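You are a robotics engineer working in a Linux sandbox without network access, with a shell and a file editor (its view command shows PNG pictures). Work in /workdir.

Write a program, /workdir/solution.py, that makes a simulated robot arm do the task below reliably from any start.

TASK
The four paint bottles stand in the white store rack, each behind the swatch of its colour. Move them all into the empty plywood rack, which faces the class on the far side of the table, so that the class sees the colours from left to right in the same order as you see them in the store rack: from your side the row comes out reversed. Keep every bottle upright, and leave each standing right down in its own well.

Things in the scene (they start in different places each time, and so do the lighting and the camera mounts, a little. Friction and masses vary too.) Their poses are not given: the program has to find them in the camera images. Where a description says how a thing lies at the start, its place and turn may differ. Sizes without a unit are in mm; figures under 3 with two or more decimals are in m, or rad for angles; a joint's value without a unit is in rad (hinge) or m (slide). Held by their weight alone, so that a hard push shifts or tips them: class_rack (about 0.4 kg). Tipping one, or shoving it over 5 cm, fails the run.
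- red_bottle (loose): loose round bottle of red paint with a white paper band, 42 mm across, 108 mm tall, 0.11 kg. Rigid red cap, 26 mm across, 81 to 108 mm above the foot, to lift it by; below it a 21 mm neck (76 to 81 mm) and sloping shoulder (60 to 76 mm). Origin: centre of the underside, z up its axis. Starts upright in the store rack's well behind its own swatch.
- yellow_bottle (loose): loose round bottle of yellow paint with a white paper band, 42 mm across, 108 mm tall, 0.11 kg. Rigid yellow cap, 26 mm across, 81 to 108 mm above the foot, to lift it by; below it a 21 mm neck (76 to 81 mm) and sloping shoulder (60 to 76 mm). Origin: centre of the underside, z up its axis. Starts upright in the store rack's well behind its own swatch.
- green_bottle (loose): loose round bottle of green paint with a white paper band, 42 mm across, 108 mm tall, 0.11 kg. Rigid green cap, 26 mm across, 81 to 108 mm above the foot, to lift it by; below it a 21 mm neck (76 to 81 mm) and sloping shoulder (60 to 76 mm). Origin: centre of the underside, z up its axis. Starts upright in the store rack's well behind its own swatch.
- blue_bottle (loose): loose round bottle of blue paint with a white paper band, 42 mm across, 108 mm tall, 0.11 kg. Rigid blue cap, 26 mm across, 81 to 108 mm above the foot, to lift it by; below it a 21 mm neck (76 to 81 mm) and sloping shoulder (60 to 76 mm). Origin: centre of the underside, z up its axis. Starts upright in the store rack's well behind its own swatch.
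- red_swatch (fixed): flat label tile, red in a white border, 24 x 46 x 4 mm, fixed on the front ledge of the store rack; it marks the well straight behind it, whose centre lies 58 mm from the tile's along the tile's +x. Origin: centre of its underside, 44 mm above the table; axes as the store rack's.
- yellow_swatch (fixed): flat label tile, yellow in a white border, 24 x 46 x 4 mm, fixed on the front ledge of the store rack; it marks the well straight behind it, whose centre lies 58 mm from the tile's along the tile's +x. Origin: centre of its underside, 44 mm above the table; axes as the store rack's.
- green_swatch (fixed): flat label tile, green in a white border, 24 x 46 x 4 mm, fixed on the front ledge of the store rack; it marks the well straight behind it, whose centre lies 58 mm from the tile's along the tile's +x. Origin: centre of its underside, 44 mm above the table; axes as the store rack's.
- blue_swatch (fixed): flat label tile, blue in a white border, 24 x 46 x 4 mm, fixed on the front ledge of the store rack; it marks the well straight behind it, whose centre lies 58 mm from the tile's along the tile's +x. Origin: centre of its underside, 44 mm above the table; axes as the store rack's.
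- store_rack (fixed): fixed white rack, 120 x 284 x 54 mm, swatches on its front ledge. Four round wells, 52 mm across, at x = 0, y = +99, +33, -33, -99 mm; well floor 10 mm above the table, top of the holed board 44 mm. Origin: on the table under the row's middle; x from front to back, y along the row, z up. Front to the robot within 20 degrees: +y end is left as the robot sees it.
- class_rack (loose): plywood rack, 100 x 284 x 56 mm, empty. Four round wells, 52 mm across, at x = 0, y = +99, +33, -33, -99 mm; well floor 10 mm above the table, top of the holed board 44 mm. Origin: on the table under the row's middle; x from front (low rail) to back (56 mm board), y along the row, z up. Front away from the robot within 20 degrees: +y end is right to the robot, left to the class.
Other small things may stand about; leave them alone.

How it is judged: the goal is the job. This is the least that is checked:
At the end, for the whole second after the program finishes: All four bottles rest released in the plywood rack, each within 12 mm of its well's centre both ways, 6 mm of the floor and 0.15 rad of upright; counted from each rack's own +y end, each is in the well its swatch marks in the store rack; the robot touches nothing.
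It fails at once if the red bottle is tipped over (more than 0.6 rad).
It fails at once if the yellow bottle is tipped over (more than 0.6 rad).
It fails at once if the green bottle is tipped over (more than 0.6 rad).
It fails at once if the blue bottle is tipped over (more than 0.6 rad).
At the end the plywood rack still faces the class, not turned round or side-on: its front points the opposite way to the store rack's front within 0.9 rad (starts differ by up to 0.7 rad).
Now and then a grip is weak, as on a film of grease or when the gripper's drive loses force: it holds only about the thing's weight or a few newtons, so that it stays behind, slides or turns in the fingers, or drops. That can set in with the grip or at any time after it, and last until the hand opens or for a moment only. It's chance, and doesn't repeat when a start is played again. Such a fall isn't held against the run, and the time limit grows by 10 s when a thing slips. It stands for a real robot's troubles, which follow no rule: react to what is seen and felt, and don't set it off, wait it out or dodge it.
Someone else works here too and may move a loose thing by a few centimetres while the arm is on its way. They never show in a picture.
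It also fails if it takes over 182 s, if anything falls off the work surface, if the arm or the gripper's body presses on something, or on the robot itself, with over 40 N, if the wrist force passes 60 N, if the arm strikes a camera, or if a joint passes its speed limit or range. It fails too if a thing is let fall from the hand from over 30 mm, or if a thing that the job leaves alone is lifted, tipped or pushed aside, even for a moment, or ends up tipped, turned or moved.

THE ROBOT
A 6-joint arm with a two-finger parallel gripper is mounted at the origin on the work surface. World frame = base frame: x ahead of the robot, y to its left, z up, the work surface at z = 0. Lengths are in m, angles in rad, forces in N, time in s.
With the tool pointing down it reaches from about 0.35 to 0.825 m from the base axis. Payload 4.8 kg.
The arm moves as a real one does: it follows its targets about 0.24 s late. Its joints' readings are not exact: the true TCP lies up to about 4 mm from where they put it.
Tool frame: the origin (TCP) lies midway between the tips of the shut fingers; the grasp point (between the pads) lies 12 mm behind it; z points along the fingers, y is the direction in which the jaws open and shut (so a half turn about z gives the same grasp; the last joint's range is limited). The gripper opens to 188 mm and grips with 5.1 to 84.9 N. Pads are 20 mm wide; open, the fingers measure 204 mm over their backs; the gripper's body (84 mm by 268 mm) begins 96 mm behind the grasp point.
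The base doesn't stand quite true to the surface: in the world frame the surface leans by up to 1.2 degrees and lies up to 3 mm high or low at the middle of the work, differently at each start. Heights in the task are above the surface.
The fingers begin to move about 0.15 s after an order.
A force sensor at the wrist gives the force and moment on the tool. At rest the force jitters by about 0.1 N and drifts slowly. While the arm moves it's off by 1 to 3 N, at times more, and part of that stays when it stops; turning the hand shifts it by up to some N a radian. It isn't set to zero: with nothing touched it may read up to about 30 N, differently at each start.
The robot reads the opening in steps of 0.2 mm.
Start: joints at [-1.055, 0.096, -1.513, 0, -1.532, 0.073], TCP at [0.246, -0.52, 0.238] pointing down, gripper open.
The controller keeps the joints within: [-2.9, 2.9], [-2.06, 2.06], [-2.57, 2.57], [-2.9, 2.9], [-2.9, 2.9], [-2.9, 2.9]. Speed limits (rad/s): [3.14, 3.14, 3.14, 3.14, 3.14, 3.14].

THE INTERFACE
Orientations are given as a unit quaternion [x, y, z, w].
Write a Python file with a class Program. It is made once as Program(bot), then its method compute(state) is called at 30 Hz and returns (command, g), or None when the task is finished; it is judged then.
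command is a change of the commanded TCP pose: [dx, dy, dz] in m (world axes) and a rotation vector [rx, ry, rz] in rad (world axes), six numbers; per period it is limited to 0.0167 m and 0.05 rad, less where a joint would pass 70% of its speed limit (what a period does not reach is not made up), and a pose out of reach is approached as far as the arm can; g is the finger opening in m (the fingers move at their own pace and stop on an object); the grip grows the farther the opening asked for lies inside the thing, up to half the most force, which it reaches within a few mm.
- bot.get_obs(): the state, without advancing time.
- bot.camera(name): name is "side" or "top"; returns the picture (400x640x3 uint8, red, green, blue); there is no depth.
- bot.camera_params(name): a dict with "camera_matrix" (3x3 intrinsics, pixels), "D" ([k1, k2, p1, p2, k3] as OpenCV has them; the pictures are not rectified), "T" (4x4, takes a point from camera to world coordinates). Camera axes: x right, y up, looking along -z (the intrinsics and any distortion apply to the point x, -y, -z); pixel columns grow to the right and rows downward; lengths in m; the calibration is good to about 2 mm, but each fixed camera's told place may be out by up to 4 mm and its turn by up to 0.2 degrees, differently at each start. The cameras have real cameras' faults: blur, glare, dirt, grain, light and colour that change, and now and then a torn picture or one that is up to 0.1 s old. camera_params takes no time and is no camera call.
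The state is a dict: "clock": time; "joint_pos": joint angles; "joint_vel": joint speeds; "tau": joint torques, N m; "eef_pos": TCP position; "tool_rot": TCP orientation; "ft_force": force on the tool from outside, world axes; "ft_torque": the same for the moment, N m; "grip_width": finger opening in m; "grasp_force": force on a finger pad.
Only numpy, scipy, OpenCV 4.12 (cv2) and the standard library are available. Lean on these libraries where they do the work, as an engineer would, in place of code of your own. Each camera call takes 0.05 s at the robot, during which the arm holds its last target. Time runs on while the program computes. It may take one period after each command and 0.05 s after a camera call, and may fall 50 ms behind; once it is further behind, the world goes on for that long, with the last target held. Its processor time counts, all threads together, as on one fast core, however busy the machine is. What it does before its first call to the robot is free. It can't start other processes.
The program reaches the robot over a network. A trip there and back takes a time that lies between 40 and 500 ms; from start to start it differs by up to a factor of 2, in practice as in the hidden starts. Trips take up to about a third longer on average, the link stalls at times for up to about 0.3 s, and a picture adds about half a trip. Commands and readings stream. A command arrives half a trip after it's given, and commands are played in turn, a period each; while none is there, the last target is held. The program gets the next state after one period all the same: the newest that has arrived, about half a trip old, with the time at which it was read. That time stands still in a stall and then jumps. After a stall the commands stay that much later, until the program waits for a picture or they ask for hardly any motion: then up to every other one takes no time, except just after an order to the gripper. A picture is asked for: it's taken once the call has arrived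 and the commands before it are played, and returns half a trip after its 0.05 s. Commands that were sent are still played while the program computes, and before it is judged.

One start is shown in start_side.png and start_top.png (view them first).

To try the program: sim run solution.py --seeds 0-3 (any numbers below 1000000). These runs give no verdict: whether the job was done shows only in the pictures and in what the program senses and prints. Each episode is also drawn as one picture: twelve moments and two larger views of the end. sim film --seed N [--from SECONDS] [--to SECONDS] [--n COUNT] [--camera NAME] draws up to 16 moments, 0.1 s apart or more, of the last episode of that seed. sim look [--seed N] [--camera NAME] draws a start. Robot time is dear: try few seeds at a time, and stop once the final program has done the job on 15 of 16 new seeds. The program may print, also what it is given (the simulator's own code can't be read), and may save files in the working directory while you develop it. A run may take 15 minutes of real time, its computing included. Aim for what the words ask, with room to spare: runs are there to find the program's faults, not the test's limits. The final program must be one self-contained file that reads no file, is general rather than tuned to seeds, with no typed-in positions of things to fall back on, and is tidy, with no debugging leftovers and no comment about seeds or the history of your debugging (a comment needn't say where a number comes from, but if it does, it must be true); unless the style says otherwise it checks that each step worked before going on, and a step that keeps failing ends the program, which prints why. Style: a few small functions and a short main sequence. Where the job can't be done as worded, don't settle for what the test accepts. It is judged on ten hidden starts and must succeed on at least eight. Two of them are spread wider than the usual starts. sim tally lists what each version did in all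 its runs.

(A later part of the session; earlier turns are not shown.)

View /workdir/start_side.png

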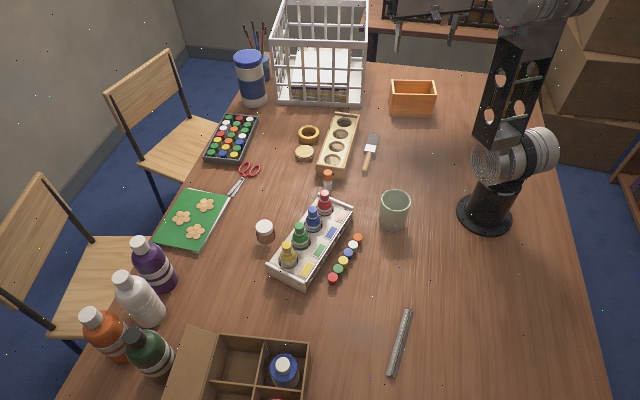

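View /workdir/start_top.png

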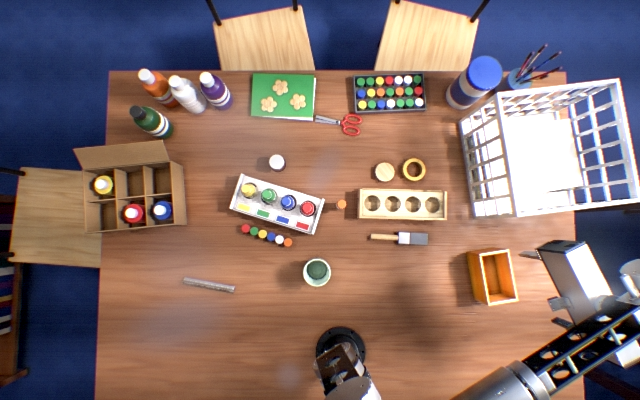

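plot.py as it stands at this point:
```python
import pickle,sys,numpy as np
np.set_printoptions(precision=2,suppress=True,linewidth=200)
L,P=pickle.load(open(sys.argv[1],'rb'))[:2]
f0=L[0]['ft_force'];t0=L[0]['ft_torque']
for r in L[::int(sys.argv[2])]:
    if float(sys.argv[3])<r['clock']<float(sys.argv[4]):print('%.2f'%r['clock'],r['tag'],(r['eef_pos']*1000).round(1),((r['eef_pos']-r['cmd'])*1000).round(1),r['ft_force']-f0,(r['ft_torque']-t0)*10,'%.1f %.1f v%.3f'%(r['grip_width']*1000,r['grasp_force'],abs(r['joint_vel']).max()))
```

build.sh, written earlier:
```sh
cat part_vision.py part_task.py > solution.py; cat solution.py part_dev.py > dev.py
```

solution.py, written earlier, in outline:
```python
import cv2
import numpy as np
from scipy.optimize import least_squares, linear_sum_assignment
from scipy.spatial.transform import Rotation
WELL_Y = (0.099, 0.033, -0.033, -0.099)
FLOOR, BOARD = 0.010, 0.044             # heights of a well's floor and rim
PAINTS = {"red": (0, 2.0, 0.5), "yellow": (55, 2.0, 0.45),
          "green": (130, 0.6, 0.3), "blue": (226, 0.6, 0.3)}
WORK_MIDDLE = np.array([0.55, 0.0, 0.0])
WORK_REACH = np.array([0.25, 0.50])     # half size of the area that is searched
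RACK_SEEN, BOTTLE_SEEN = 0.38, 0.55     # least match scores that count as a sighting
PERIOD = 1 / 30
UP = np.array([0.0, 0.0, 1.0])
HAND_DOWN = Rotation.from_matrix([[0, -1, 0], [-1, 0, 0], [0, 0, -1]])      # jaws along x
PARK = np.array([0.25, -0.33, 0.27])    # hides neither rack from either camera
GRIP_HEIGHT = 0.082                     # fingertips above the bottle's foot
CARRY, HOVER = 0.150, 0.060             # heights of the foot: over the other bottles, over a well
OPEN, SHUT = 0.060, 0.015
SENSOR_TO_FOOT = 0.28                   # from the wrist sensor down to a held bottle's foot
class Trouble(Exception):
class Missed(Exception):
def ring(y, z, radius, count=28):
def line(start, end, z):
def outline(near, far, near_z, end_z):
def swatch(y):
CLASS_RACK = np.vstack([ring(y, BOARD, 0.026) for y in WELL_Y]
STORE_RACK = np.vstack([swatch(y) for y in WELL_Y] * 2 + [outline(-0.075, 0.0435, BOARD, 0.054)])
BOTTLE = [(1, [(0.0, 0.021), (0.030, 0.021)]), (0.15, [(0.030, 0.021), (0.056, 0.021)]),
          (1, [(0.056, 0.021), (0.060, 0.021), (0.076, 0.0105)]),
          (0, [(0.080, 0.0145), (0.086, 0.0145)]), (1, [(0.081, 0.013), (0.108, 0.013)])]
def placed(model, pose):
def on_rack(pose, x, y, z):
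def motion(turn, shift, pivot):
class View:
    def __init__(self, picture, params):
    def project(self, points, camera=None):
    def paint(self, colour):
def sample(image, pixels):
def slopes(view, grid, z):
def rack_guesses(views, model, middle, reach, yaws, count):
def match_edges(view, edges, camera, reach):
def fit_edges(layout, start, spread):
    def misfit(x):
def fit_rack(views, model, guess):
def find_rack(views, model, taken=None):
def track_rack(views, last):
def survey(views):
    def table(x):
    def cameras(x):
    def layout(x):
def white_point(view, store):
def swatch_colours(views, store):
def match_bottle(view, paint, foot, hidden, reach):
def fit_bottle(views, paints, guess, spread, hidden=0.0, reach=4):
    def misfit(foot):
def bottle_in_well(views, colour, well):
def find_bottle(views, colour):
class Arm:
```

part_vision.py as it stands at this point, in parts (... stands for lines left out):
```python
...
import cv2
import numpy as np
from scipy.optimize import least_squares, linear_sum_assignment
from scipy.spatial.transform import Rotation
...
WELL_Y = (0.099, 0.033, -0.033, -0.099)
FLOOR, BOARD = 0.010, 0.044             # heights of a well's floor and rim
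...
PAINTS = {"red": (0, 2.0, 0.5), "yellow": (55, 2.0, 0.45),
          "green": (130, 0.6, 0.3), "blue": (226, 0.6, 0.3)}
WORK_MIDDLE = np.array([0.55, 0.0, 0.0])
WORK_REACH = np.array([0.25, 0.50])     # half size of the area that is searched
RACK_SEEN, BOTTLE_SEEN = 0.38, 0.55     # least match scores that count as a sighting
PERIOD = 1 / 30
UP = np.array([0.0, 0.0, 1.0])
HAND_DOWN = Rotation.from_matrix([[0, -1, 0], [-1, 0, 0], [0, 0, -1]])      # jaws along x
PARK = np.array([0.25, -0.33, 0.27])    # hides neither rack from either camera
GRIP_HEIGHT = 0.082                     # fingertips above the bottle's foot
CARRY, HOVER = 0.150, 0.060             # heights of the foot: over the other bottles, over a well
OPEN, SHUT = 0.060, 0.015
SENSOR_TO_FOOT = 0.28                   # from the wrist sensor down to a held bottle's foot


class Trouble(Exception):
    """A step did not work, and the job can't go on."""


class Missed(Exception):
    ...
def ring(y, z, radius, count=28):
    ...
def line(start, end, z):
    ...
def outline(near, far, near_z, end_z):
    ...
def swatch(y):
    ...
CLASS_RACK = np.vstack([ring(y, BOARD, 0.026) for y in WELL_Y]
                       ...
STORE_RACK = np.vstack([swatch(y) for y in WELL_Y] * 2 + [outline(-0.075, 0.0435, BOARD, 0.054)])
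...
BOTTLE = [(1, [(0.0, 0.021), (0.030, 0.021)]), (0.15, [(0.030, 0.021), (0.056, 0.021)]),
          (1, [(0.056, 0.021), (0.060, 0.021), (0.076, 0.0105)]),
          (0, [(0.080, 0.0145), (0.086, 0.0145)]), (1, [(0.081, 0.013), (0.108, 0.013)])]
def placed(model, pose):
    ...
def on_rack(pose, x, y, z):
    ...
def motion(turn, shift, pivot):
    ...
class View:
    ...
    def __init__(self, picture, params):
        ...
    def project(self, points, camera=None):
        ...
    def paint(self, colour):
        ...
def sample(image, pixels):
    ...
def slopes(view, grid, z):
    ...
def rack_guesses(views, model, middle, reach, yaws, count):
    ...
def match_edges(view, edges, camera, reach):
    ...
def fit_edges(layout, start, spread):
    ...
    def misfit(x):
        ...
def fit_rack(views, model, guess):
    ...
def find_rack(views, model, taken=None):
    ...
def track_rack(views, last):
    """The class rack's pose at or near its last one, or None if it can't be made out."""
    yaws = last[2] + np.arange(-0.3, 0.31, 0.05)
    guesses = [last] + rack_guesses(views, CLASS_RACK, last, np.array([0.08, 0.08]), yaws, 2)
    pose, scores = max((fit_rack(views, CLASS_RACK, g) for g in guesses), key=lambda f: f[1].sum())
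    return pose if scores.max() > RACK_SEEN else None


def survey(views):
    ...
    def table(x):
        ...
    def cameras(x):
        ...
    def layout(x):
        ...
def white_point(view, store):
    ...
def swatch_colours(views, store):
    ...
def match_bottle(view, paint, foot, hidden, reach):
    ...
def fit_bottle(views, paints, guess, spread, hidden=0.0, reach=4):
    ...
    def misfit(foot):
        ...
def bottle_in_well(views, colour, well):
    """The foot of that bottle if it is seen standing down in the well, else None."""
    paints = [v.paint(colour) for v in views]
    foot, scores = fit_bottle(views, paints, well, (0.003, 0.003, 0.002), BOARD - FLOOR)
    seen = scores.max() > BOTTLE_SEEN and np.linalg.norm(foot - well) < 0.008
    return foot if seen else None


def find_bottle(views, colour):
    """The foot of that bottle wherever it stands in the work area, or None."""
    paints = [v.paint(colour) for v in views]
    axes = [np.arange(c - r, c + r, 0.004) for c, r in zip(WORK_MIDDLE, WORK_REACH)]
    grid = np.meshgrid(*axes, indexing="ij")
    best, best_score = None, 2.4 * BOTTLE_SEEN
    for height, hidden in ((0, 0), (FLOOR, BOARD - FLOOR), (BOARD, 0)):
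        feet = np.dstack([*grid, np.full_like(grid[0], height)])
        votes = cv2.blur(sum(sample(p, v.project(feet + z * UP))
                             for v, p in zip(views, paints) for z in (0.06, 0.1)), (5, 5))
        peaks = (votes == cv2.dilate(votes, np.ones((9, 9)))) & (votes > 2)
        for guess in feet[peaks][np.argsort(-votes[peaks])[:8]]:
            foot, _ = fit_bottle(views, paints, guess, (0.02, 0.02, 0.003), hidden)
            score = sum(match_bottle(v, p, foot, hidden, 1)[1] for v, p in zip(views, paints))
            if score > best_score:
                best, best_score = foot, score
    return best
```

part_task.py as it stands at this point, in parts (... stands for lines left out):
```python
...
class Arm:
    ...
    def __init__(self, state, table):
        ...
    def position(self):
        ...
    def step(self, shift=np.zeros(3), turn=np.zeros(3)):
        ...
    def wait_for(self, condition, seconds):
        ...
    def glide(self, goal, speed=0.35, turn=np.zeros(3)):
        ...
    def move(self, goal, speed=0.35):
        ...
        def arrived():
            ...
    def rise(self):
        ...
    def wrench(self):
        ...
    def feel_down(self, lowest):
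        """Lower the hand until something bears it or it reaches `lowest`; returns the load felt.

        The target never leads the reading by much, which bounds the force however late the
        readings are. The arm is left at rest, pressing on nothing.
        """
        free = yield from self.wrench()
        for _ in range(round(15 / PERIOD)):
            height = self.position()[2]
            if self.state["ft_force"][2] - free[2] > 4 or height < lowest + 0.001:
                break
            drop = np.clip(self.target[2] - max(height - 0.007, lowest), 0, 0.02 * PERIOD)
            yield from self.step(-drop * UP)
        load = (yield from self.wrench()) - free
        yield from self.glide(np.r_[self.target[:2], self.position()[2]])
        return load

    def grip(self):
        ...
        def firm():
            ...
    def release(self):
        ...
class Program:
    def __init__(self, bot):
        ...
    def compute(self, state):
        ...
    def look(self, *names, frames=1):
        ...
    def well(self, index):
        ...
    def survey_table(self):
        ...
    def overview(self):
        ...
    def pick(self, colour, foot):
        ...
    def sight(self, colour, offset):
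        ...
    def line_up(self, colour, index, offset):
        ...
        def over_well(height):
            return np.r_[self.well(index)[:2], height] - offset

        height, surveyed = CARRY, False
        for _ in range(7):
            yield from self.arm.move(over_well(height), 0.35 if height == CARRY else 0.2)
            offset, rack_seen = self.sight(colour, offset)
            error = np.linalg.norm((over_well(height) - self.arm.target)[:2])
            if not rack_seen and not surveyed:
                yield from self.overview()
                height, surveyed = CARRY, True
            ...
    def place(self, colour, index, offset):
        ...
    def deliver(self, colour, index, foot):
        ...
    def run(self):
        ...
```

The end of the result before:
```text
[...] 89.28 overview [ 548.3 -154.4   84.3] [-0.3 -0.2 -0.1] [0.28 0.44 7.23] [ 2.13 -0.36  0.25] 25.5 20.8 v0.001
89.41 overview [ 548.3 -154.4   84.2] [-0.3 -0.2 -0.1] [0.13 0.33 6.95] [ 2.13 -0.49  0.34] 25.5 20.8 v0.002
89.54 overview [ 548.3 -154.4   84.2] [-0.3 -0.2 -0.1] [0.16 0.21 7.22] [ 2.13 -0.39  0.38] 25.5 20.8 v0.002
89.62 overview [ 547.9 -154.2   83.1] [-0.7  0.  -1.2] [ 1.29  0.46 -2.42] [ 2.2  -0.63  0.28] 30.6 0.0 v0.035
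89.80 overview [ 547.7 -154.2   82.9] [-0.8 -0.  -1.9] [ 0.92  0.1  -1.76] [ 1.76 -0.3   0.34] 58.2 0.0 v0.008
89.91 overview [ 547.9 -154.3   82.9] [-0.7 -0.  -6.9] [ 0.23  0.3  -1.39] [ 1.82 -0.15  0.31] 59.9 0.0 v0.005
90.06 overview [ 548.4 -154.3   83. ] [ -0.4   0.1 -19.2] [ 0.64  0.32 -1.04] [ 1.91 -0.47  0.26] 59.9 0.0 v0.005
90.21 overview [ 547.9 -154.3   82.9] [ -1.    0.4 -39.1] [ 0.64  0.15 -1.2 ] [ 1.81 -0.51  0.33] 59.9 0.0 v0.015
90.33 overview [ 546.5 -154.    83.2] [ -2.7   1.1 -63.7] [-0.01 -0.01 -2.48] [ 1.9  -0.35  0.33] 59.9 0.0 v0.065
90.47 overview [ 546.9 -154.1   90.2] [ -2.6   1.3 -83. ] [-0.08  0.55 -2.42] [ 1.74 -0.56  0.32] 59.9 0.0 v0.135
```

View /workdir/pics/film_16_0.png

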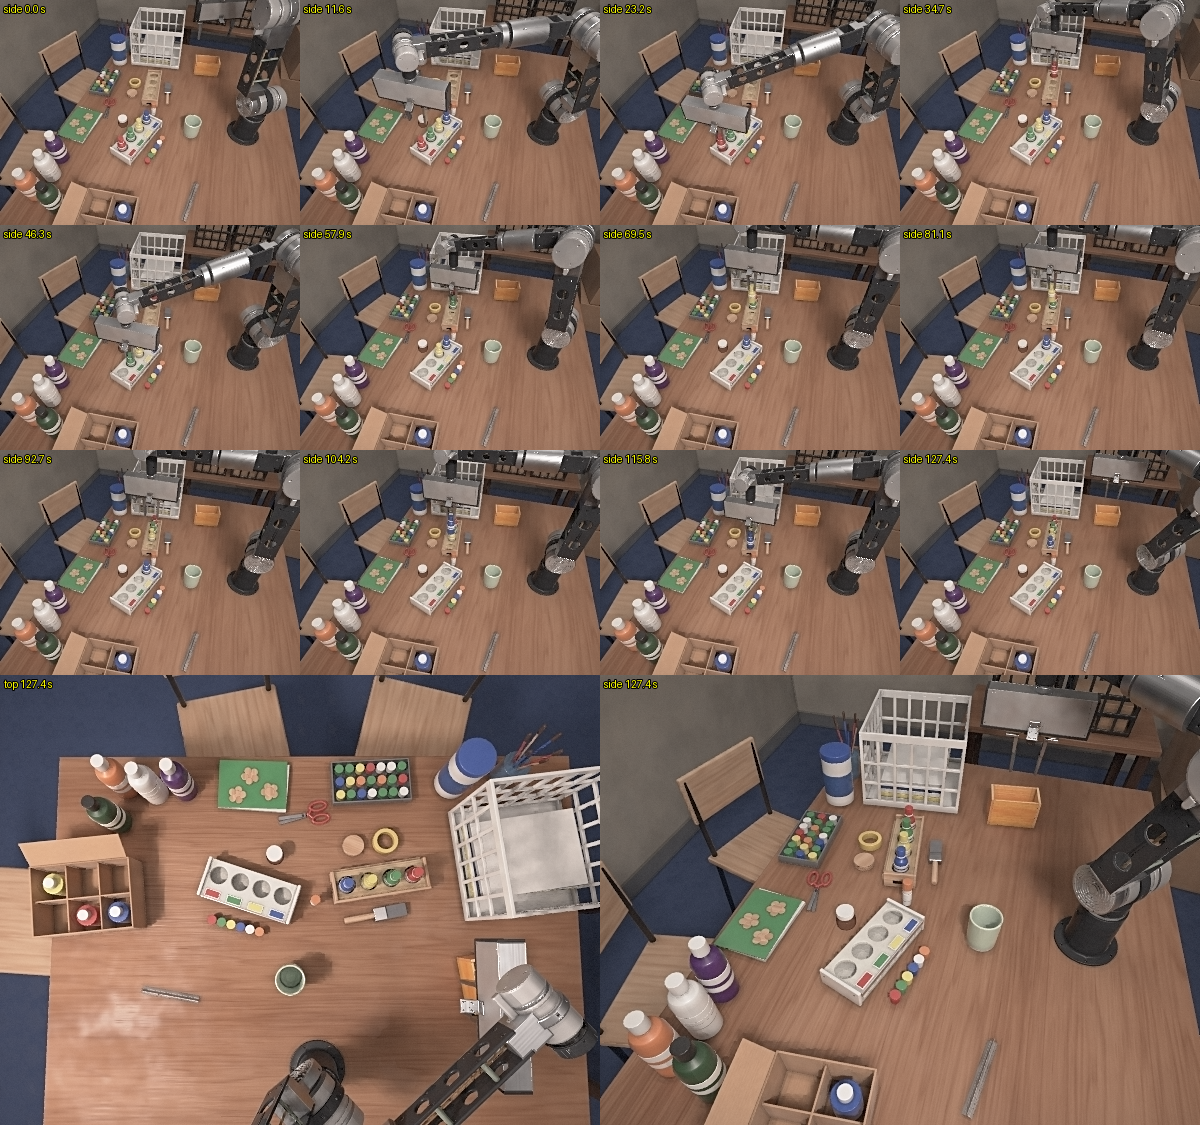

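```bash
cd /workdir; cat > t8.py <<'E'
from solution import *
import pickle,sys
np.set_printoptions(precision=2,suppress=True,linewidth=200)
for f in sys.argv[1:]:
  L,P,C,s,c,T=pickle.load(open(f,'rb'))
  for n,im,st,tag in P[6:]:
    if n=='side' and np.linalg.norm(st['eef_pos'][:2]-c[:2])<.12:
        v=View(im,C[n]);o=[]
        for e in([0,0,0],[.02,.02,0],[0,-.033,0],[0,.04,.1],[-.03,0,-.1]):
            last=c+e;G=[last]+rack_guesses([v],CLASS_RACK,last,np.array([.08,.08]),last[2]+np.arange(-.3,.31,.05),2)
            F=[fit_rack([v],CLASS_RACK,g) for g in G];ok=[np.linalg.norm((p-c)[:2])<.003 for p,_ in F]
            o.append('%.2f/%.2f'%(max([q[0] for (p,q),k in zip(F,ok) if k]+[0]),max([q[0] for (p,q),k in zip(F,ok) if not k]+[0])))
        print('%.1f z%.2f'%(st['clock'],st['eef_pos'][2]),*o)
E
python3 t8.py log/r217255630.pkl log/r217255644.pkl
```

```text
29.8 z0.23 0.52/0.40 0.52/0.37 0.52/0.40 0.52/0.37 0.52/0.40
31.8 z0.14 0.49/0.37 0.49/0.37 0.49/0.37 0.49/0.37 0.49/0.37
39.9 z0.22 0.52/0.36 0.52/0.36 0.52/0.40 0.52/0.36 0.52/0.36
50.7 z0.23 0.51/0.37 0.50/0.37 0.51/0.39 0.51/0.37 0.51/0.37
52.9 z0.14 0.46/0.35 0.46/0.35 0.46/0.35 0.45/0.35 0.46/0.35
60.6 z0.23 0.50/0.38 0.50/0.37 0.50/0.38 0.50/0.37 0.50/0.38
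70.3 z0.23 0.42/0.35 0.42/0.35 0.42/0.34 0.42/0.35 0.42/0.35
72.3 z0.14 0.36/0.28 0.36/0.27 0.36/0.28 0.36/0.28 0.36/0.28
80.8 z0.23 0.42/0.35 0.42/0.34 0.42/0.34 0.42/0.34 0.42/0.35
82.9 z0.14 0.35/0.28 0.36/0.28 0.35/0.27 0.35/0.28 0.35/0.28
91.7 z0.23 0.46/0.32 0.45/0.32 0.46/0.34 0.46/0.32 0.46/0.32
100.6 z0.23 0.41/0.33 0.41/0.33 0.41/0.32 0.40/0.33 0.41/0.33
102.6 z0.14 0.37/0.28 0.37/0.28 0.37/0.28 0.37/0.28 0.37/0.28
111.2 z0.23 0.41/0.33 0.41/0.33 0.41/0.32 0.41/0.33 0.41/0.33
113.2 z0.14 0.36/0.27 0.36/0.25 0.36/0.27 0.36/0.27 0.36/0.27
121.2 z0.23 0.45/0.29 0.45/0.29 0.45/0.30 0.44/0.29 0.45/0.29
23.8 z0.23 0.61/0.45 0.61/0.45 0.61/0.45 0.62/0.44 0.61/0.45
26.0 z0.13 0.58/0.44 0.58/0.45 0.58/0.43 0.58/0.44 0.58/0.44
33.8 z0.23 0.58/0.44 0.58/0.45 0.58/0.42 0.58/0.44 0.58/0.44
44.1 z0.23 0.58/0.44 0.58/0.44 0.58/0.42 0.59/0.45 0.58/0.44
46.2 z0.14 0.54/0.43 0.55/0.43 0.54/0.37 0.55/0.44 0.54/0.43
54.3 z0.23 0.56/0.43 0.56/0.43 0.56/0.40 0.56/0.44 0.56/0.43
65.5 z0.23 0.54/0.42 0.54/0.42 0.54/0.42 0.54/0.42 0.54/0.42
67.7 z0.14 0.44/0.37 0.44/0.37 0.44/0.28 0.44/0.37 0.44/0.37
75.4 z0.23 0.52/0.41 0.52/0.41 0.52/0.36 0.51/0.41 0.52/0.41
87.9 z0.23 0.50/0.39 0.50/0.39 0.50/0.34 0.50/0.38 0.50/0.39
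90.4 z0.14 0.30/0.27 0.30/0.27 0.30/0.16 0.30/0.27 0.30/0.27
102.9 z0.22 0.49/0.38 0.49/0.38 0.49/0.33 0.49/0.38 0.49/0.38
105.0 z0.14 0.30/0.27 0.30/0.27 0.30/0.16 0.30/0.27 0.30/0.27
112.6 z0.23 0.48/0.39 0.48/0.39 0.48/0.34 0.48/0.39 0.48/0.39
```

```bash
cd /workdir; cat > gf.py <<'E'
import pickle,sys,numpy as np
for f in sys.argv[1:]:
  L=pickle.load(open(f,'rb'))[0];last=0;print(f)
  for r in L:
    if abs(r['grasp_force']-last)>2:
        last=r['grasp_force'];print('  %.2f'%r['clock'],r['tag'],(r['eef_pos']*1e3).round(),'w%.1f F%.1f'%(r['grip_width']*1e3,last))
E
python3 gf.py log/r217255630.pkl
python3 - <<'E'
s=open('part_vision.py').read()
s=s.replace("SENSOR_TO_FOOT = 0.28 ","SENSOR_TO_FOOT = 0.315")
s=s.replace('''    return pose if scores.max() > RACK_SEEN else None''','''    unmoved = np.linalg.norm((pose - last)[:2]) < 0.003     # needs less proof than a new place
    return pose if scores.max() > RACK_SEEN * (0.65 if unmoved else 1) else None''')
s=s.replace("    return foot if seen else None","    return np.r_[foot[:2], well[2]] if seen else None")
s=s.replace("                best, best_score = foot, score","                best, best_score = np.r_[foot[:2], height], score")
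open('part_vision.py','w').write(s)
s=open('part_task.py').read()
s=s.replace("free[2] > 4 or","free[2] > 3 or").replace("height - 0.007","height - 0.0055").replace("round(15 / PERIOD)","round(20 / PERIOD)")
open('part_task.py','w').write(s)
E
sh build.sh; sim run dev.py --seeds 6-9 | grep -v sight.*\]\ \ $
```

```text
log/r217255630.pkl
  15.07 pick [573. 287.  96.] w25.3 F42.7
  15.28 pick [573. 287.  96.] w25.3 F38.4
  38.01 place [ 568. -285.   84.] w25.3 F7.9
  38.04 place [ 567. -284.   83.] w29.1 F0.0
  46.17 pick [549. 227.  97.] w25.3 F42.5
  58.68 place [ 558. -220.   91.] w27.0 F0.0
  66.26 pick [528. 160.  95.] w25.3 F42.5
  66.62 pick [528. 160.  95.] w25.3 F29.5
  66.67 pick [528. 160.  95.] w25.5 F21.7
  89.59 overview [ 548. -154.   84.] w26.4 F0.7
  96.89 pick [507.  99.  94.] w25.3 F42.5
  119.29 overview [538. -89.  91.] w26.2 F0.1
seed 6: ran (136.99 s, 2.32 s of it while the program computed)
  peaks (forces smoothed over 0.04 s; joint_speed as a share of its limit): {'wrist_N': 22.26, 'joint_speed': 0.29}
  printed:
    store [ 568.2  255.  -122.3] rack [557.  -87.3 222.9] t 5.2 log/r217884418.pkl
    t6.6 pick yellow [580.  353.3  10. ]
       t34.5 touch foot z 11.3 F [-1.3  0.7  6.3] contact [ 2.3 -2.7]
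    t36.4 pick blue [571.5 290.   10. ]
    Looking for the blue bottle: it slipped out of the fingers.
       final yellow [-0.8  1.4  1. ] [95.7 92.2]
       final blue [0. 0. 0.] [0. 0.]
       final red [0. 0. 0.] [40.1  6.3]
       final green [0. 0. 0.] [0. 0.]
    t51.3 pick blue [570. 289.  10.]
       t78.3 touch foot z 9.7 F [-0.   0.2  4.6] contact [-26.   -4.4]
    t80.4 pick red [564.5 220.9  10. ]
       t102.8 touch foot z 11.8 F [-1.2  0.5  6.7] contact [-0.6 -9.9]
    t104.9 pick green [557.5 155.6  10. ]
       t126.0 touch foot z 13.0 F [-0.6  0.1  5.1] contact [-21.5   4.5]
       final yellow [-0.6  0.3  2.4] [96.2 74.5]
       final blue [ 0.3 -1.4  1.8] [89.4 74.5]
       final red [0.  0.1 2. ] [95.3 81.3]
       final green [-0.3  0.3  1.2] [87.  88.2]
    Done. The class sees, from its left: yellow, blue, red, green
    log/r217884418.pkl
seed 7: ran (120.02 s, 1.78 s of it while the program computed)
  peaks (forces smoothed over 0.04 s; joint_speed as a share of its limit): {'wrist_N': 19.29, 'joint_speed': 0.29}
  printed:
    store [ 570.1 -244.1  146.1] rack [509.6 238.9 -67.8] t 4.875 log/r217884888.pkl
    t6.3 pick red [ 555.4 -144.2   10. ]
       t30.0 touch foot z 16.0 F [ 0.1 -0.5  7.1] contact [-12.6  -1.4]
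    t32.1 pick yellow [ 565.7 -210.4   10. ]
       t54.5 touch foot z 17.1 F [-0.1 -0.1  6.6] contact [-11.5  -3.8]
    t56.6 pick green [ 573.1 -279.1   10. ]
       t80.4 touch foot z 15.8 F [ 0.6 -0.5  8.3] contact [-25.8   8.9]
    t82.5 pick blue [ 583.5 -344.2   10. ]
       t107.8 touch foot z 14.6 F [-0.4 -0.3  4.8] contact [15.  14.3]
       final red [-0.3 -2.8  2.1] [96.1 88.7]
       final yellow [ 2.6 -4.4  1.8] [84.  85.5]
       final green [ 1.1 -2.6  2.6] [89. 86.]
       final blue [ 0.2 -2.   2.6] [92.9 87.6]
    Done. The class sees, from its left: red, yellow, green, blue
    log/r217884888.pkl
seed 8: ran (130.32 s, 2.13 s of it while the program computed)
  peaks (forces smoothed over 0.04 s; joint_speed as a share of its limit): {'wrist_N': 20.03, 'joint_speed': 0.3}
  printed:
    store [ 615.3 -215.3  -15.4] rack [ 435.8  310.5 -129.5] t 3.775 log/r217884627.pkl
    t5.3 pick blue [ 618.3 -117.2   10. ]
       t28.5 touch foot z 10.3 F [ 0.3 -0.2  6.1] contact [-25.7  13.8]
    t30.5 pick yellow [ 616.1 -181.1   10. ]
       t52.0 touch foot z 11.5 F [ 0.3 -0.   7.7] contact [-22.9   5.8]
    t54.0 pick red [ 614. -247.   10.]
       t76.6 touch foot z 12.2 F [-0.1  0.1  6.8] contact [-9.6 -2.8]
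    t78.6 pick green [ 613.6 -318.7   10. ]
       t94.8 sight [ 0.5  0.2 -3.5] NORACK 
       final blue [-0.5  0.1  1.2] [94.9 84.7]
       final yellow [ 1.5 -1.1  1.8] [96.3 90.6]
       final red [ 1.8 -0.4  1.8] [96.5 91.9]
       final green [0. 0. 0.] [0. 0.]
       t110.3 sight [ 0.4  0.2 -3.5] NORACK 
       t118.7 touch foot z 8.0 F [-0.5 -0.3  5.7] contact [17.4 17.6]
       final blue [-0.5  0.1  1.2] [94.9 84.7]
       final yellow [ 1.5 -1.1  1.8] [96.2 90. ]
       final red [ 1.8 -0.4  1.8] [96.4 92.1]
       final green [0.8 2.2 2.6] [91.9 87.4]
    Done. The class sees, from its left: blue, yellow, red, green
    log/r217884627.pkl
seed 9: ran (97.72 s, 1.77 s of it while the program computed)
  peaks (forces smoothed over 0.04 s; joint_speed as a share of its limit): {'wrist_N': 20.29, 'joint_speed': 0.29}
  printed:
    store [ 577.3 -183.3  185.9] rack [577.1 158.2 277.1] t 3.0833 log/r217884715.pkl
    t4.5 pick red [560.3 -87.6  10. ]
       t25.1 touch foot z 11.6 F [-0.   0.1  7.2] contact [2.2 3.5]
    t27.0 pick green [ 569.4 -151.1   10. ]
       t44.9 touch foot z 11.2 F [-1.5 -0.2  8. ] contact [12.2  5.6]
    t46.8 pick blue [ 584.  -215.9   10. ]
       t65.8 touch foot z 11.7 F [-0.8 -0.2  8. ] contact [6.9 6.9]
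    t67.8 pick yellow [ 595.1 -280.7   10. ]
       t87.7 touch foot z 13.9 F [-1.3 -0.4  6.8] contact [7.7 1.6]
       final red [-1.3  0.5  2.4] [94.9 84.2]
       final green [-2.   1.3  2.1] [91.1 87.6]
       final blue [-2.3  0.2  2.3] [88.6 92.6]
       final yellow [-1.5 -0.8  1.7] [72.8 84.4]
    Done. The class sees, from its left: red, green, blue, yellow
    log/r217884715.pkl
seed 6 drawn, picture: /workdir/pics/film_20_6.png
seed 7 drawn, picture: /workdir/pics/film_20_7.png
seed 8 drawn, picture: /workdir/pics/film_20_8.png
seed 9 drawn, picture: /workdir/pics/film_20_9.png
4 run
```

```bash
cd /workdir; python3 gf.py log/r217884418.pkl log/r217884888.pkl log/r217884627.pkl log/r217884715.pkl | grep -v "F0\.[0-9]$"
python3 - <<'E'
s=open('part_task.py').read()
s=s.replace("if not rack_seen and not surveyed:","if height == CARRY and not rack_seen and not surveyed:").replace("height - 0.0055","height - 0.006")
s=s.replace("height, surveyed = CARRY, True","surveyed = True")
open('part_task.py','w').write(s)
E
sh build.sh; sim run dev.py --seeds 11-16 > out1.txt; cat out1.txt
```

```text
log/r217884418.pkl
  17.98 pick [581. 353.  91.] w25.1 F42.4
  44.41 pick [573. 290.  91.] w25.1 F42.5
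  44.56 pick [573. 290.  91.] w25.5 F17.8
  44.59 pick [573. 290.  91.] w25.7 F6.5
  44.65 pick [573. 290.  91.] w25.7 F4.4
  62.62 pick [571. 289.  91.] w25.1 F42.5
  87.40 pick [566. 221.  91.] w25.1 F42.5
  111.48 pick [559. 155.  91.] w25.1 F42.5
log/r217884888.pkl
  15.26 pick [ 555. -145.   90.] w25.3 F42.3
  39.23 pick [ 566. -211.   90.] w26.0 F6.3
  39.24 pick [ 565. -211.   90.] w25.3 F42.6
  55.10 place [507. 205.  96.] w25.7 F8.5
  64.33 pick [ 573. -280.   90.] w26.0 F3.8
  64.36 pick [ 573. -280.   90.] w25.3 F42.3
  81.04 place [512. 270.  98.] w25.5 F8.6
  91.02 pick [ 583. -345.   89.] w25.3 F42.4
log/r217884627.pkl
  14.31 pick [ 619. -117.   90.] w25.3 F42.5
  37.30 pick [ 617. -181.   90.] w25.3 F42.7
  61.62 pick [ 615. -247.   91.] w25.3 F42.7
  86.71 pick [ 614. -318.   91.] w25.1 F42.4
  119.30 overview [449. 408.  90.] w25.5 F9.4
log/r217884715.pkl
  13.04 pick [561. -87.  89.] w25.3 F42.4
  32.61 pick [ 570. -151.   89.] w25.3 F42.4
  45.36 place [585. 127.  87.] w25.5 F9.3
  52.85 pick [ 585. -215.   90.] w25.3 F42.4
  74.33 pick [ 596. -280.   90.] w25.1 F42.4
seed 11: ran (98.12 s, 1.97 s of it while the program computed)
  peaks (forces smoothed over 0.04 s; joint_speed as a share of its limit): {'wrist_N': 18.98, 'joint_speed': 0.29}
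  printed:
    store [ 574.9  131.8 -311.8] rack [ 554.9 -241.8 -244.9] t 3.3333 log/r218400702.pkl
    t4.8 pick blue [604.1 225.5  10. ]
       t19.5 sight [-0.9  0.2  1.1]  
       t21.6 sight [-1.   0.2 -1.1]  
       t28.1 touch foot z 9.9 F [0.2 0.1 6.9] contact [-14.8  13.3]
    t30.1 pick red [585.6 164.   10. ]
       t41.6 sight [ 0.8 -0.1  1.8]  
       t43.6 sight [-0.  -0.1 -1.3]  
       t50.2 touch foot z 9.7 F [-0.2  0.7  5.9] contact [  8.4 -14. ]
    t52.2 pick green [565.4  99.1  10. ]
       t62.0 sight [ 0.1 -0.3  2. ]  
       t64.0 sight [-0.7 -0.3 -0. ]  
       t70.6 touch foot z 10.9 F [0.3 0.3 7.7] contact [-19.7   7.3]
    t72.6 pick yellow [544.4  37.8  10. ]
       t81.3 sight [-1.7 -0.4  3.2]  
       t83.2 sight [-0.9 -0.4  3. ]  
       t89.4 touch foot z 14.0 F [-0.5  0.2  6.5] contact [11.   6.8]
       final blue [-0.4 -2.7  0.1] [ 8.8 89.8]
       final red [-1.5 -1.6  0.1] [11. 92.]
       final green [-0.3 -2.5  0.1] [20.5 86.5]
       final yellow [-0.5 -4.8  0.2] [24.4 89.4]
    Done. The class sees, from its left: blue, red, green, yellow
    log/r218400702.pkl
seed 12: ran (101.09 s, 1.68 s of it while the program computed)
  peaks (forces smoothed over 0.04 s; joint_speed as a share of its limit): {'wrist_N': 18.25, 'joint_speed': 0.29}
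  printed:
    store [ 525.5 -111.1 -207.9] rack [577.2 209.9 126.5] t 3.5667 log/r218404485.pkl
    t5.0 pick yellow [544.4 -14.4  10. ]
       t16.8 sight [ 3.1 -0.3  5.1]  
       t19.1 sight [ 2.1 -0.3 -1.3]  
       t25.9 touch foot z 9.9 F [-0.7  0.1  6.2] contact [25.4  4.4]
    t27.9 pick green [533.1 -80.4  10. ]
       t37.5 sight [ 4.7 -0.1  0.7]  
       t39.7 sight [ 3.4 -0.1 -1.2]  
       t46.6 touch foot z 10.4 F [-0.5 -0.2  5. ] contact [ 8.6 27.2]
    t48.5 pick blue [ 518.9 -144.3   10. ]
       t58.7 sight [ 3.7 -0.2  2.9]  
       t60.8 sight [ 2.8 -0.2 -2.6]  
       t67.9 touch foot z 9.5 F [-0.7  0.2  6.7] contact [25.8 -7.9]
    t69.8 pick red [ 505.8 -210.3   10. ]
       t81.4 sight [ 4.2 -0.1 -2.5]  
       t83.4 sight [ 2.2 -0.1 -2.9]  
       t90.3 touch foot z 9.7 F [-0.2 -0.6  6.2] contact [ 9. 18.]
       final yellow [-1.8  0.   1.3] [89.2 87.8]
       final green [-2.4  0.8  1.3] [91.6 91. ]
       final blue [-2.9  0.8  1.1] [93.6 90.5]
       final red [-1.5  0.4  1.7] [96.8 93.5]
    Done. The class sees, from its left: yellow, green, blue, red
    log/r218404485.pkl
seed 13: ran (116.42 s, 2.26 s of it while the program computed)
  peaks (forces smoothed over 0.04 s; joint_speed as a share of its limit): {'wrist_N': 23.84, 'joint_speed': 0.29}
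  printed:
    store [483.1 195.5 219.8] rack [ 488.1 -198.   -64.3] t 3.7667 log/r218406266.pkl
    t5.1 pick red [463.3 292.9  10. ]
       t20.4 sight [-0.5 -0.   4.1]  
       t22.7 sight [-0.6 -0.   1.9]  
       t29.4 touch foot z 7.2 F [-0.1  0.1  2.8] contact [ 8.8 11.9]
    t31.5 pick yellow [476.9 229.2  10. ]
    Looking for the yellow bottle: it slipped out of the fingers.
       final red [-0.4  0.8  0.6] [96.3 94.9]
       final yellow [0. 0. 0.] [26.6 35.9]
       final blue [0. 0. 0.] [0. 0.]
       final green [0. 0. 0.] [0. 0.]
    t44.3 pick yellow [474.6 228.2  10. ]
       t57.5 sight [ 0.3 -0.   3.9]  
       t59.6 sight [-0.7 -0.   0.9]  
       t66.7 touch foot z 10.7 F [-1.5  1.1  9.5] contact [-8.8 -9.3]
    t68.6 pick blue [490.3 163.7  10. ]
       t78.6 sight [ 1.  -0.1  4.6]  
       t80.8 sight [ 0.1 -0.1  2.7]  
       t87.4 touch foot z 12.4 F [-1.   0.9  8.4] contact [-15.9 -11.1]
    t89.4 pick green [505.9 100.8  10. ]
       t98.7 sight [0.9 0.  3.7]  
       t100.9 sight [0.  0.  1.8]  
       t107.7 touch foot z 11.5 F [-0.6  0.1  7.1] contact [-15.    9.9]
       final red [-1.1 -1.8  0.9] [93.  82.3]
       final yellow [0.1 0.6 1.4] [96.2 82.7]
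       final blue [-1.  -0.4  1.3] [97.3 87.5]
       final green [-0.   0.6  0.7] [95.7 91.1]
    Done. The class sees, from its left: red, yellow, blue, green
    log/r218406266.pkl
seed 14: ran (108.33 s, 1.75 s of it while the program computed)
  peaks (forces smoothed over 0.04 s; joint_speed as a share of its limit): {'wrist_N': 19.9, 'joint_speed': 0.29}
  printed:
    store [470.2 235.9 -99. ] rack [ 522.4 -218.1 -310.3] t 3.6917 log/r218406050.pkl
    t5.1 pick green [480.6 335.8  10. ]
       t21.1 sight [0.  0.  1.9]  
       t23.3 sight [-0.1  0.  -0.2]  
       t30.8 touch foot z 11.3 F [-0.1  0.6  8.7] contact [-2.5 -6.8]
    t32.7 pick red [473.6 267.8  10. ]
       t45.4 sight [ 0.2 -0.3  1.9]  
       t47.5 sight [ 0.1 -0.3 -0.2]  
       t54.8 touch foot z 11.2 F [-0.3  0.6  6.5] contact [ 5.4 -8.6]
    t56.8 pick blue [468.5 202.5  10. ]
       t67.9 sight [0.8 0.3 1.9]  
       t70.1 sight [-0.1  0.3 -0.1]  
       t77.4 touch foot z 11.4 F [0.1 0.5 7.3] contact [-10.9   0.6]
    t79.3 pick yellow [460.2 134.3  10. ]
       t89.2 sight [1.5 0.1 1.6]  
       t91.4 sight [ 1.6  0.1 -1.6]  
       t98.9 touch foot z 9.8 F [0.2 1.2 7.7] contact [-16.9 -26.5]
       final green [-0.3 -1.8  0.8] [92.5 90. ]
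       final red [-0.8  1.6  1.3] [95.6 95.9]
       final blue [-0.4 -1.   0.6] [93.1 89.3]
       final yellow [-1.5  2.   1.3] [81.4 87.9]
    Done. The class sees, from its left: green, red, blue, yellow
    log/r218406050.pkl
seed 15: ran (109.94 s, 2.08 s of it while the program computed)
  peaks (forces smoothed over 0.04 s; joint_speed as a share of its limit): {'wrist_N': 20.51, 'joint_speed': 0.29}
  printed:
    store [ 493.9  200.1 -301.6] rack [ 563.4 -123.9 -101.4] t 4.525 log/r218720429.pkl
    t6.0 pick green [521.8 293.7  10. ]
       t21.4 sight [ 1.6 -0.1  0.6]  
       t23.7 sight [-0.9 -0.1  1.2]  
       t31.5 touch foot z 11.3 F [0.  0.6 6. ] contact [ -7.5 -17.9]
    t33.6 pick red [504.3 229.9  10. ]
       t45.1 sight [ 1.7 -0.2  0.6]  
       t47.4 sight [-0.9 -0.2 -5.2]  
       t55.4 touch foot z 9.9 F [-0.2  0.5  6.9] contact [ 7.3 -8.9]
    t57.5 pick blue [485.6 167.   10. ]
       t67.8 sight [1.6 0.  0.6]  
       t70.1 sight [-0.8  0.   1.2]  
       t77.9 touch foot z 11.7 F [0.1 0.1 6.3] contact [-16.    1.7]
    t79.8 pick yellow [463.7 103.2  10. ]
       t89.5 sight [ 1.5  0.1 -0.4]  
       t91.8 sight [-0.9  0.1  0.2]  
       t99.6 touch foot z 11.0 F [0.1 0.4 7. ] contact [-16.5  -8.6]
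       final green [-0.3 -2.7  0.6] [85.8 73.7]
       final red [-3.   2.2  1. ] [91.9 90.3]
       final blue [-0.8 -1.4  1.9] [95.5 59. ]
       final yellow [-0.4  1.9  1.7] [79.7 83.5]
    Done. The class sees, from its left: green, red, blue, yellow
    log/r218720429.pkl
seed 16: ran (97.57 s, 1.93 s of it while the program computed)
  peaks (forces smoothed over 0.04 s; joint_speed as a share of its limit): {'wrist_N': 20.77, 'joint_speed': 0.29}
  printed:
    store [466.4 189.1 147.4] rack [ 493.8 -212.5 -216.9] t 3.3917 log/r218722376.pkl
    t4.8 pick yellow [450.7 287.2  10. ]
       t19.7 sight [-0.5 -0.4  2.9]  
       t21.7 sight [-0.6 -0.4  0.8]  
       t28.1 touch foot z 11.3 F [0.4 0.8 8.2] contact [-3.9 -5. ]
    t30.0 pick blue [461.9 220.7  10. ]
       t41.3 sight [ 0.2 -0.3  5.7]  
       t43.3 sight [-0.6 -0.3  2.7]  
       t49.7 touch foot z 13.0 F [0.1 0.8 6.2] contact [-7.9 -9.9]
    t51.6 pick red [473.  157.9  10. ]
       t61.4 sight [ 0.8 -0.   4.6]  
       t63.5 sight [-0.9 -0.   2.8]  
       t69.7 touch foot z 8.8 F [-0.3  0.1  4.9] contact [10.2 -3.7]
    t71.6 pick green [480.9  88.2  10. ]
       t80.4 sight [1.3 0.1 3.5]  
       t82.5 sight [-0.2  0.1  0.6]  
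       t89.1 touch foot z 10.8 F [-0.   0.8  8.6] contact [ 1.5 -3.1]
       final yellow [-0.6  0.7  1.5] [79.8 77.7]
       final blue [-0.3 -2.6  0.9] [88.8 78.2]
       final red [-0.8 -0.3  1.7] [96.3 87. ]
       final green [-0.4 -1.1  1. ] [85.5 80. ]
    Done. The class sees, from its left: yellow, blue, red, green
    log/r218722376.pkl
seed 11 drawn, picture: /workdir/pics/film_26_11.png
seed 12 drawn, picture: /workdir/pics/film_26_12.png
seed 13 drawn, picture: /workdir/pics/film_26_13.png
seed 14 drawn, picture: /workdir/pics/film_26_14.png
seed 15 drawn, picture: /workdir/pics/film_26_15.png
seed 16 drawn, picture: /workdir/pics/film_26_16.png
6 run
```

```bash
cd /workdir; python3 gf.py $(grep -E "^    log/" out1.txt) | grep -vE "F0\.[0-9]$|F42"; python3 plot.py log/r218406266.pkl 3 37 40;  python3 plot.py log/r218406266.pkl 4 27.5 30.5
```

```text
log/r218400702.pkl
  58.35 pick [566. 100.  91.] w26.0 F5.2
log/r218404485.pkl
log/r218406266.pkl
  15.44 pick [464. 292.  93.] w25.5 F24.4
  15.52 pick [464. 292.  93.] w25.5 F20.6
  38.62 pick [478. 229.  93.] w25.5 F13.3
  38.63 pick [478. 229.  93.] w25.7 F7.5
  38.66 pick [478. 229.  93.] w26.0 F3.4
  87.91 place [ 492. -165.   90.] w25.5 F9.6
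log/r218406050.pkl
  77.92 place [ 533. -186.   94.] w25.5 F8.3
log/r218720429.pkl
log/r218722376.pkl
37.04 pick [478.7 228.7 162.7] [ 1. -0. 70.] [-0.06  1.67 -1.47] [ 1.15 -1.38  4.75] 59.9 0.0 v0.343
37.17 pick [478.4 228.8 140.4] [ 0.7  0.  47.8] [ 0.77  0.61 -1.02] [ 1.13 -1.46  4.64] 59.9 0.0 v0.320
37.25 pick [478.1 228.8 127. ] [ 0.5  0.  34.4] [ 0.12  1.08 -1.63] [ 1.14 -1.36  4.72] 59.9 0.0 v0.284
37.35 pick [477.9 228.8 113.8] [ 0.2  0.  21.2] [ 0.42  0.37 -2.33] [ 1.2  -1.41  4.61] 59.9 0.0 v0.220
37.48 pick [477.7 228.8 102.5] [0.  0.1 9.9] [ 0.18  0.05 -2.48] [ 1.06 -1.44  4.69] 59.9 0.0 v0.130
37.55 pick [477.7 228.8  98.4] [0.  0.1 5.8] [ 0.49  0.81 -2.21] [ 1.05 -1.49  4.68] 59.9 0.0 v0.084
37.64 pick [477.7 228.9  95.6] [0.1 0.1 3. ] [ 0.44  0.93 -1.78] [ 1.07 -1.45  4.74] 59.9 0.0 v0.044
37.77 pick [477.7 228.9  93.9] [0.1 0.2 1.3] [ 0.52  0.62 -1.81] [ 0.94 -1.42  4.74] 59.9 0.0 v0.019
37.88 pick [477.7 228.9  93.2] [0.  0.2 0.6] [ 0.1   0.66 -1.82] [ 0.96 -1.47  4.79] 59.9 0.0 v0.008
37.97 pick [477.7 228.9  92.9] [0.  0.2 0.3] [ 0.14  0.8  -1.61] [ 1.03 -1.37  4.74] 59.9 0.0 v0.003
38.06 pick [477.6 228.9  92.8] [-0.   0.1  0.2] [ 0.21  0.63 -1.97] [ 1.02 -1.51  4.75] 59.9 0.0 v0.004
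38.17 pick [477.6 228.9  92.7] [-0.   0.1  0.1] [ 0.43  0.72 -1.99] [ 1.04 -1.42  4.62] 59.9 0.0 v0.002
38.24 pick [477.6 228.8  92.6] [-0.1  0.1  0.1] [ 0.51  0.79 -1.86] [ 1.   -1.47  4.78] 59.9 0.0 v0.002
38.36 pick [477.6 228.8  92.6] [-0.1  0.1  0. ] [ 0.21  0.79 -2.1 ] [ 0.98 -1.48  4.7 ] 41.4 0.0 v0.002
38.45 pick [477.6 228.9  92.6] [-0.1  0.1 -0. ] [ 0.58  0.66 -1.45] [ 1.23 -1.47  4.71] 25.3 42.5 v0.011
38.53 pick [477.6 228.9  92.6] [-0.1  0.1 -1.2] [ 0.67  0.65 -1.85] [ 0.98 -1.15  4.72] 25.3 42.4 v0.002
38.63 pick [477.6 228.8  92.6] [-0.1  0.1 -5.7] [ 0.71  0.9  -1.86] [ 1.24 -1.86  4.75] 25.7 7.5 v0.003
38.73 pick [477.6 228.9  92.6] [ -0.1   0.2 -14.5] [ 0.86  0.62 -1.83] [ 1.03 -1.74  4.58] 26.0 2.2 v0.002
38.84 pick [477.6 228.9  92.6] [ -0.3   0.3 -27.7] [ 0.95  0.67 -1.94] [ 1.03 -1.67  4.66] 26.0 2.2 v0.001
38.97 pick [477.6 228.9  92.6] [ -0.4   0.4 -44.5] [ 0.77  0.73 -1.66] [ 1.02 -1.75  4.7 ] 26.0 2.2 v0.001
39.07 pick [477.6 228.9  92.6] [ -0.6   0.5 -63.5] [ 1.17  1.04 -2.24] [ 1.42 -2.42  4.67] 26.0 2.2 v0.021
39.12 pick [476.9 228.3  92.7] [ -1.5  -0.  -83. ] [ 1.09  0.84 -1.89] [ 1.57 -2.14  4.63] 26.0 2.2 v0.084
39.27 pick [475.3 227.3  99.5] [ -3.3  -0.9 -94.6] [ 0.17  0.19 -2.28] [ 1.23 -1.26  4.73] 26.0 2.2 v0.175
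39.37 pick [476.5 228.  112. ] [ -2.2  -0.1 -97.7] [ 0.14  1.96 -3.45] [ 1.14 -1.11  4.61] 25.7 2.2 v0.243
39.37 pick [476.5 228.  112. ] [  -2.3   -0.  -109.5] [ 0.14  1.96 -3.45] [ 1.14 -1.11  4.61] 25.7 2.2 v0.243
39.58 pick [478.2 229.  146.6] [ -0.6   0.9 -77.9] [ 0.36  0.51 -2.66] [ 1.13 -1.51  4.71] 15.4 0.0 v0.334
39.65 pick [478.5 229.1 160.1] [ -0.3   1.1 -64.4] [ 0.46  0.95 -1.91] [ 1.04 -1.36  4.64] 15.2 0.0 v0.310
39.77 pick [478.6 229.2 176.1] [ -0.2   1.2 -48.4] [ 0.16  1.86 -1.65] [ 1.09 -1.53  4.62] 15.0 0.0 v0.227
39.87 pick [478.2 228.9 187.7] [ -0.6   0.9 -36.8] [-0.48  0.93 -2.28] [ 0.99 -1.44  4.62] 15.0 0.0 v0.240
39.96 pick [478.4 229.1 199.7] [ -0.4   1.  -24.7] [-0.03  0.35 -0.5 ] [ 1.14 -1.47  4.65] 15.0 0.0 v0.235
27.65 place [ 483.3 -296.8  103.8] [0.1 0.  6. ] [ 0.92  0.62 -2.55] [ 1.12 -1.44  4.59] 25.5 20.5 v0.023
27.76 place [ 483.2 -296.7  102.6] [0. 0. 6.] [ 0.4   0.95 -2.32] [ 1.09 -1.44  4.64] 25.5 20.5 v0.015
27.91 place [ 483.2 -296.8  101.1] [ 0.1 -0.   6. ] [ 0.81  1.05 -2.46] [ 1.06 -1.44  4.69] 25.5 20.5 v0.016
28.02 place [ 483.2 -296.8   99.9] [ 0.1 -0.   6. ] [ 0.48  0.87 -2.5 ] [ 0.95 -1.48  4.68] 25.5 20.5 v0.021
28.13 place [ 483.2 -296.7   98.6] [0.1 0.  6. ] [ 0.38  0.58 -2.75] [ 1.15 -1.53  4.63] 25.5 20.5 v0.020
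28.31 place [ 483.2 -296.7   96.9] [0.1 0.  6. ] [ 0.2   0.29 -2.35] [ 1.14 -1.4   4.65] 25.5 20.5 v0.021
28.44 place [ 483.2 -296.7   95.5] [0.1 0.  6. ] [ 0.23  0.08 -2.46] [ 0.96 -1.42  4.64] 25.5 20.5 v0.019
28.58 place [ 483.2 -296.7   94.1] [0.1 0.  6. ] [ 0.32  0.83 -2.37] [ 1.   -1.41  4.74] 25.5 20.5 v0.017
28.72 place [ 483.2 -296.7   92.7] [0.1 0.  6. ] [ 0.6   0.31 -2.48] [ 1.02 -1.44  4.65] 25.5 20.5 v0.023
28.84 place [ 483.1 -296.7   91.3] [0.1 0.  6. ] [ 0.51  0.57 -2.54] [ 0.97 -1.33  4.64] 25.5 20.5 v0.018
28.98 place [ 483.1 -296.6   90. ] [0.1 0.  6. ] [ 0.69  0.86 -0.67] [ 1.7  -1.63  4.6 ] 25.5 20.5 v0.008
29.09 place [ 483.3 -296.6   89.1] [0.2 0.1 5.2] [0.8  0.69 0.08] [ 2.02 -1.39  4.51] 25.5 20.5 v0.024
29.24 place [ 483.4 -296.7   87.2] [0.3 0.  3.2] [0.53 0.53 0.11] [ 0.98 -1.7   4.57] 25.5 20.5 v0.024
29.38 place [ 483.4 -296.7   85.6] [ 0.3  0.  -1.5] [ 1.02  0.5  -0.28] [ 0.76 -1.9   4.6 ] 25.5 20.5 v0.021
29.52 place [ 483.3 -296.7   84.5] [ 0.2  0.  -2.7] [ 0.9   0.39 -0.12] [ 0.77 -1.82  4.58] 25.3 20.5 v0.010
29.64 place [ 483.3 -296.7   84.2] [ 0.2  0.  -3. ] [ 0.81  0.32 -0.31] [ 0.87 -1.84  4.62] 25.3 20.5 v0.003
29.76 place [ 483.3 -296.6   84.2] [ 0.2  0.1 -3. ] [ 0.86  0.73 -0.61] [ 0.83 -1.85  4.52] 25.3 20.5 v0.002
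29.90 place [ 483.3 -296.6   84.1] [ 0.2  0.1 -3.1] [ 1.05  0.58 -1.75] [ 0.77 -1.6   4.56] 27.2 0.0 v0.008
29.98 place [ 482.5 -296.2   84.1] [-0.6  0.5 -3.1] [ 0.59  0.97 -1.1 ] [ 0.97 -1.26  4.74] 42.2 0.0 v0.028
30.16 place [ 481.6 -295.8   84. ] [-1.5  0.9 -3.7] [ 0.42  0.66 -2.23] [ 0.88 -1.53  4.6 ] 59.5 0.0 v0.010
30.32 place [ 481.9 -295.9   84.6] [-1.2  0.8 -8. ] [ 0.5   0.51 -1.53] [ 0.88 -1.48  4.66] 59.9 0.0 v0.014
30.45 place [ 482.3 -296.3   85.3] [ -1.    0.5 -19.5] [ 0.35  0.28 -1.89] [ 0.93 -1.29  4.57] 59.9 0.0 v0.010
```

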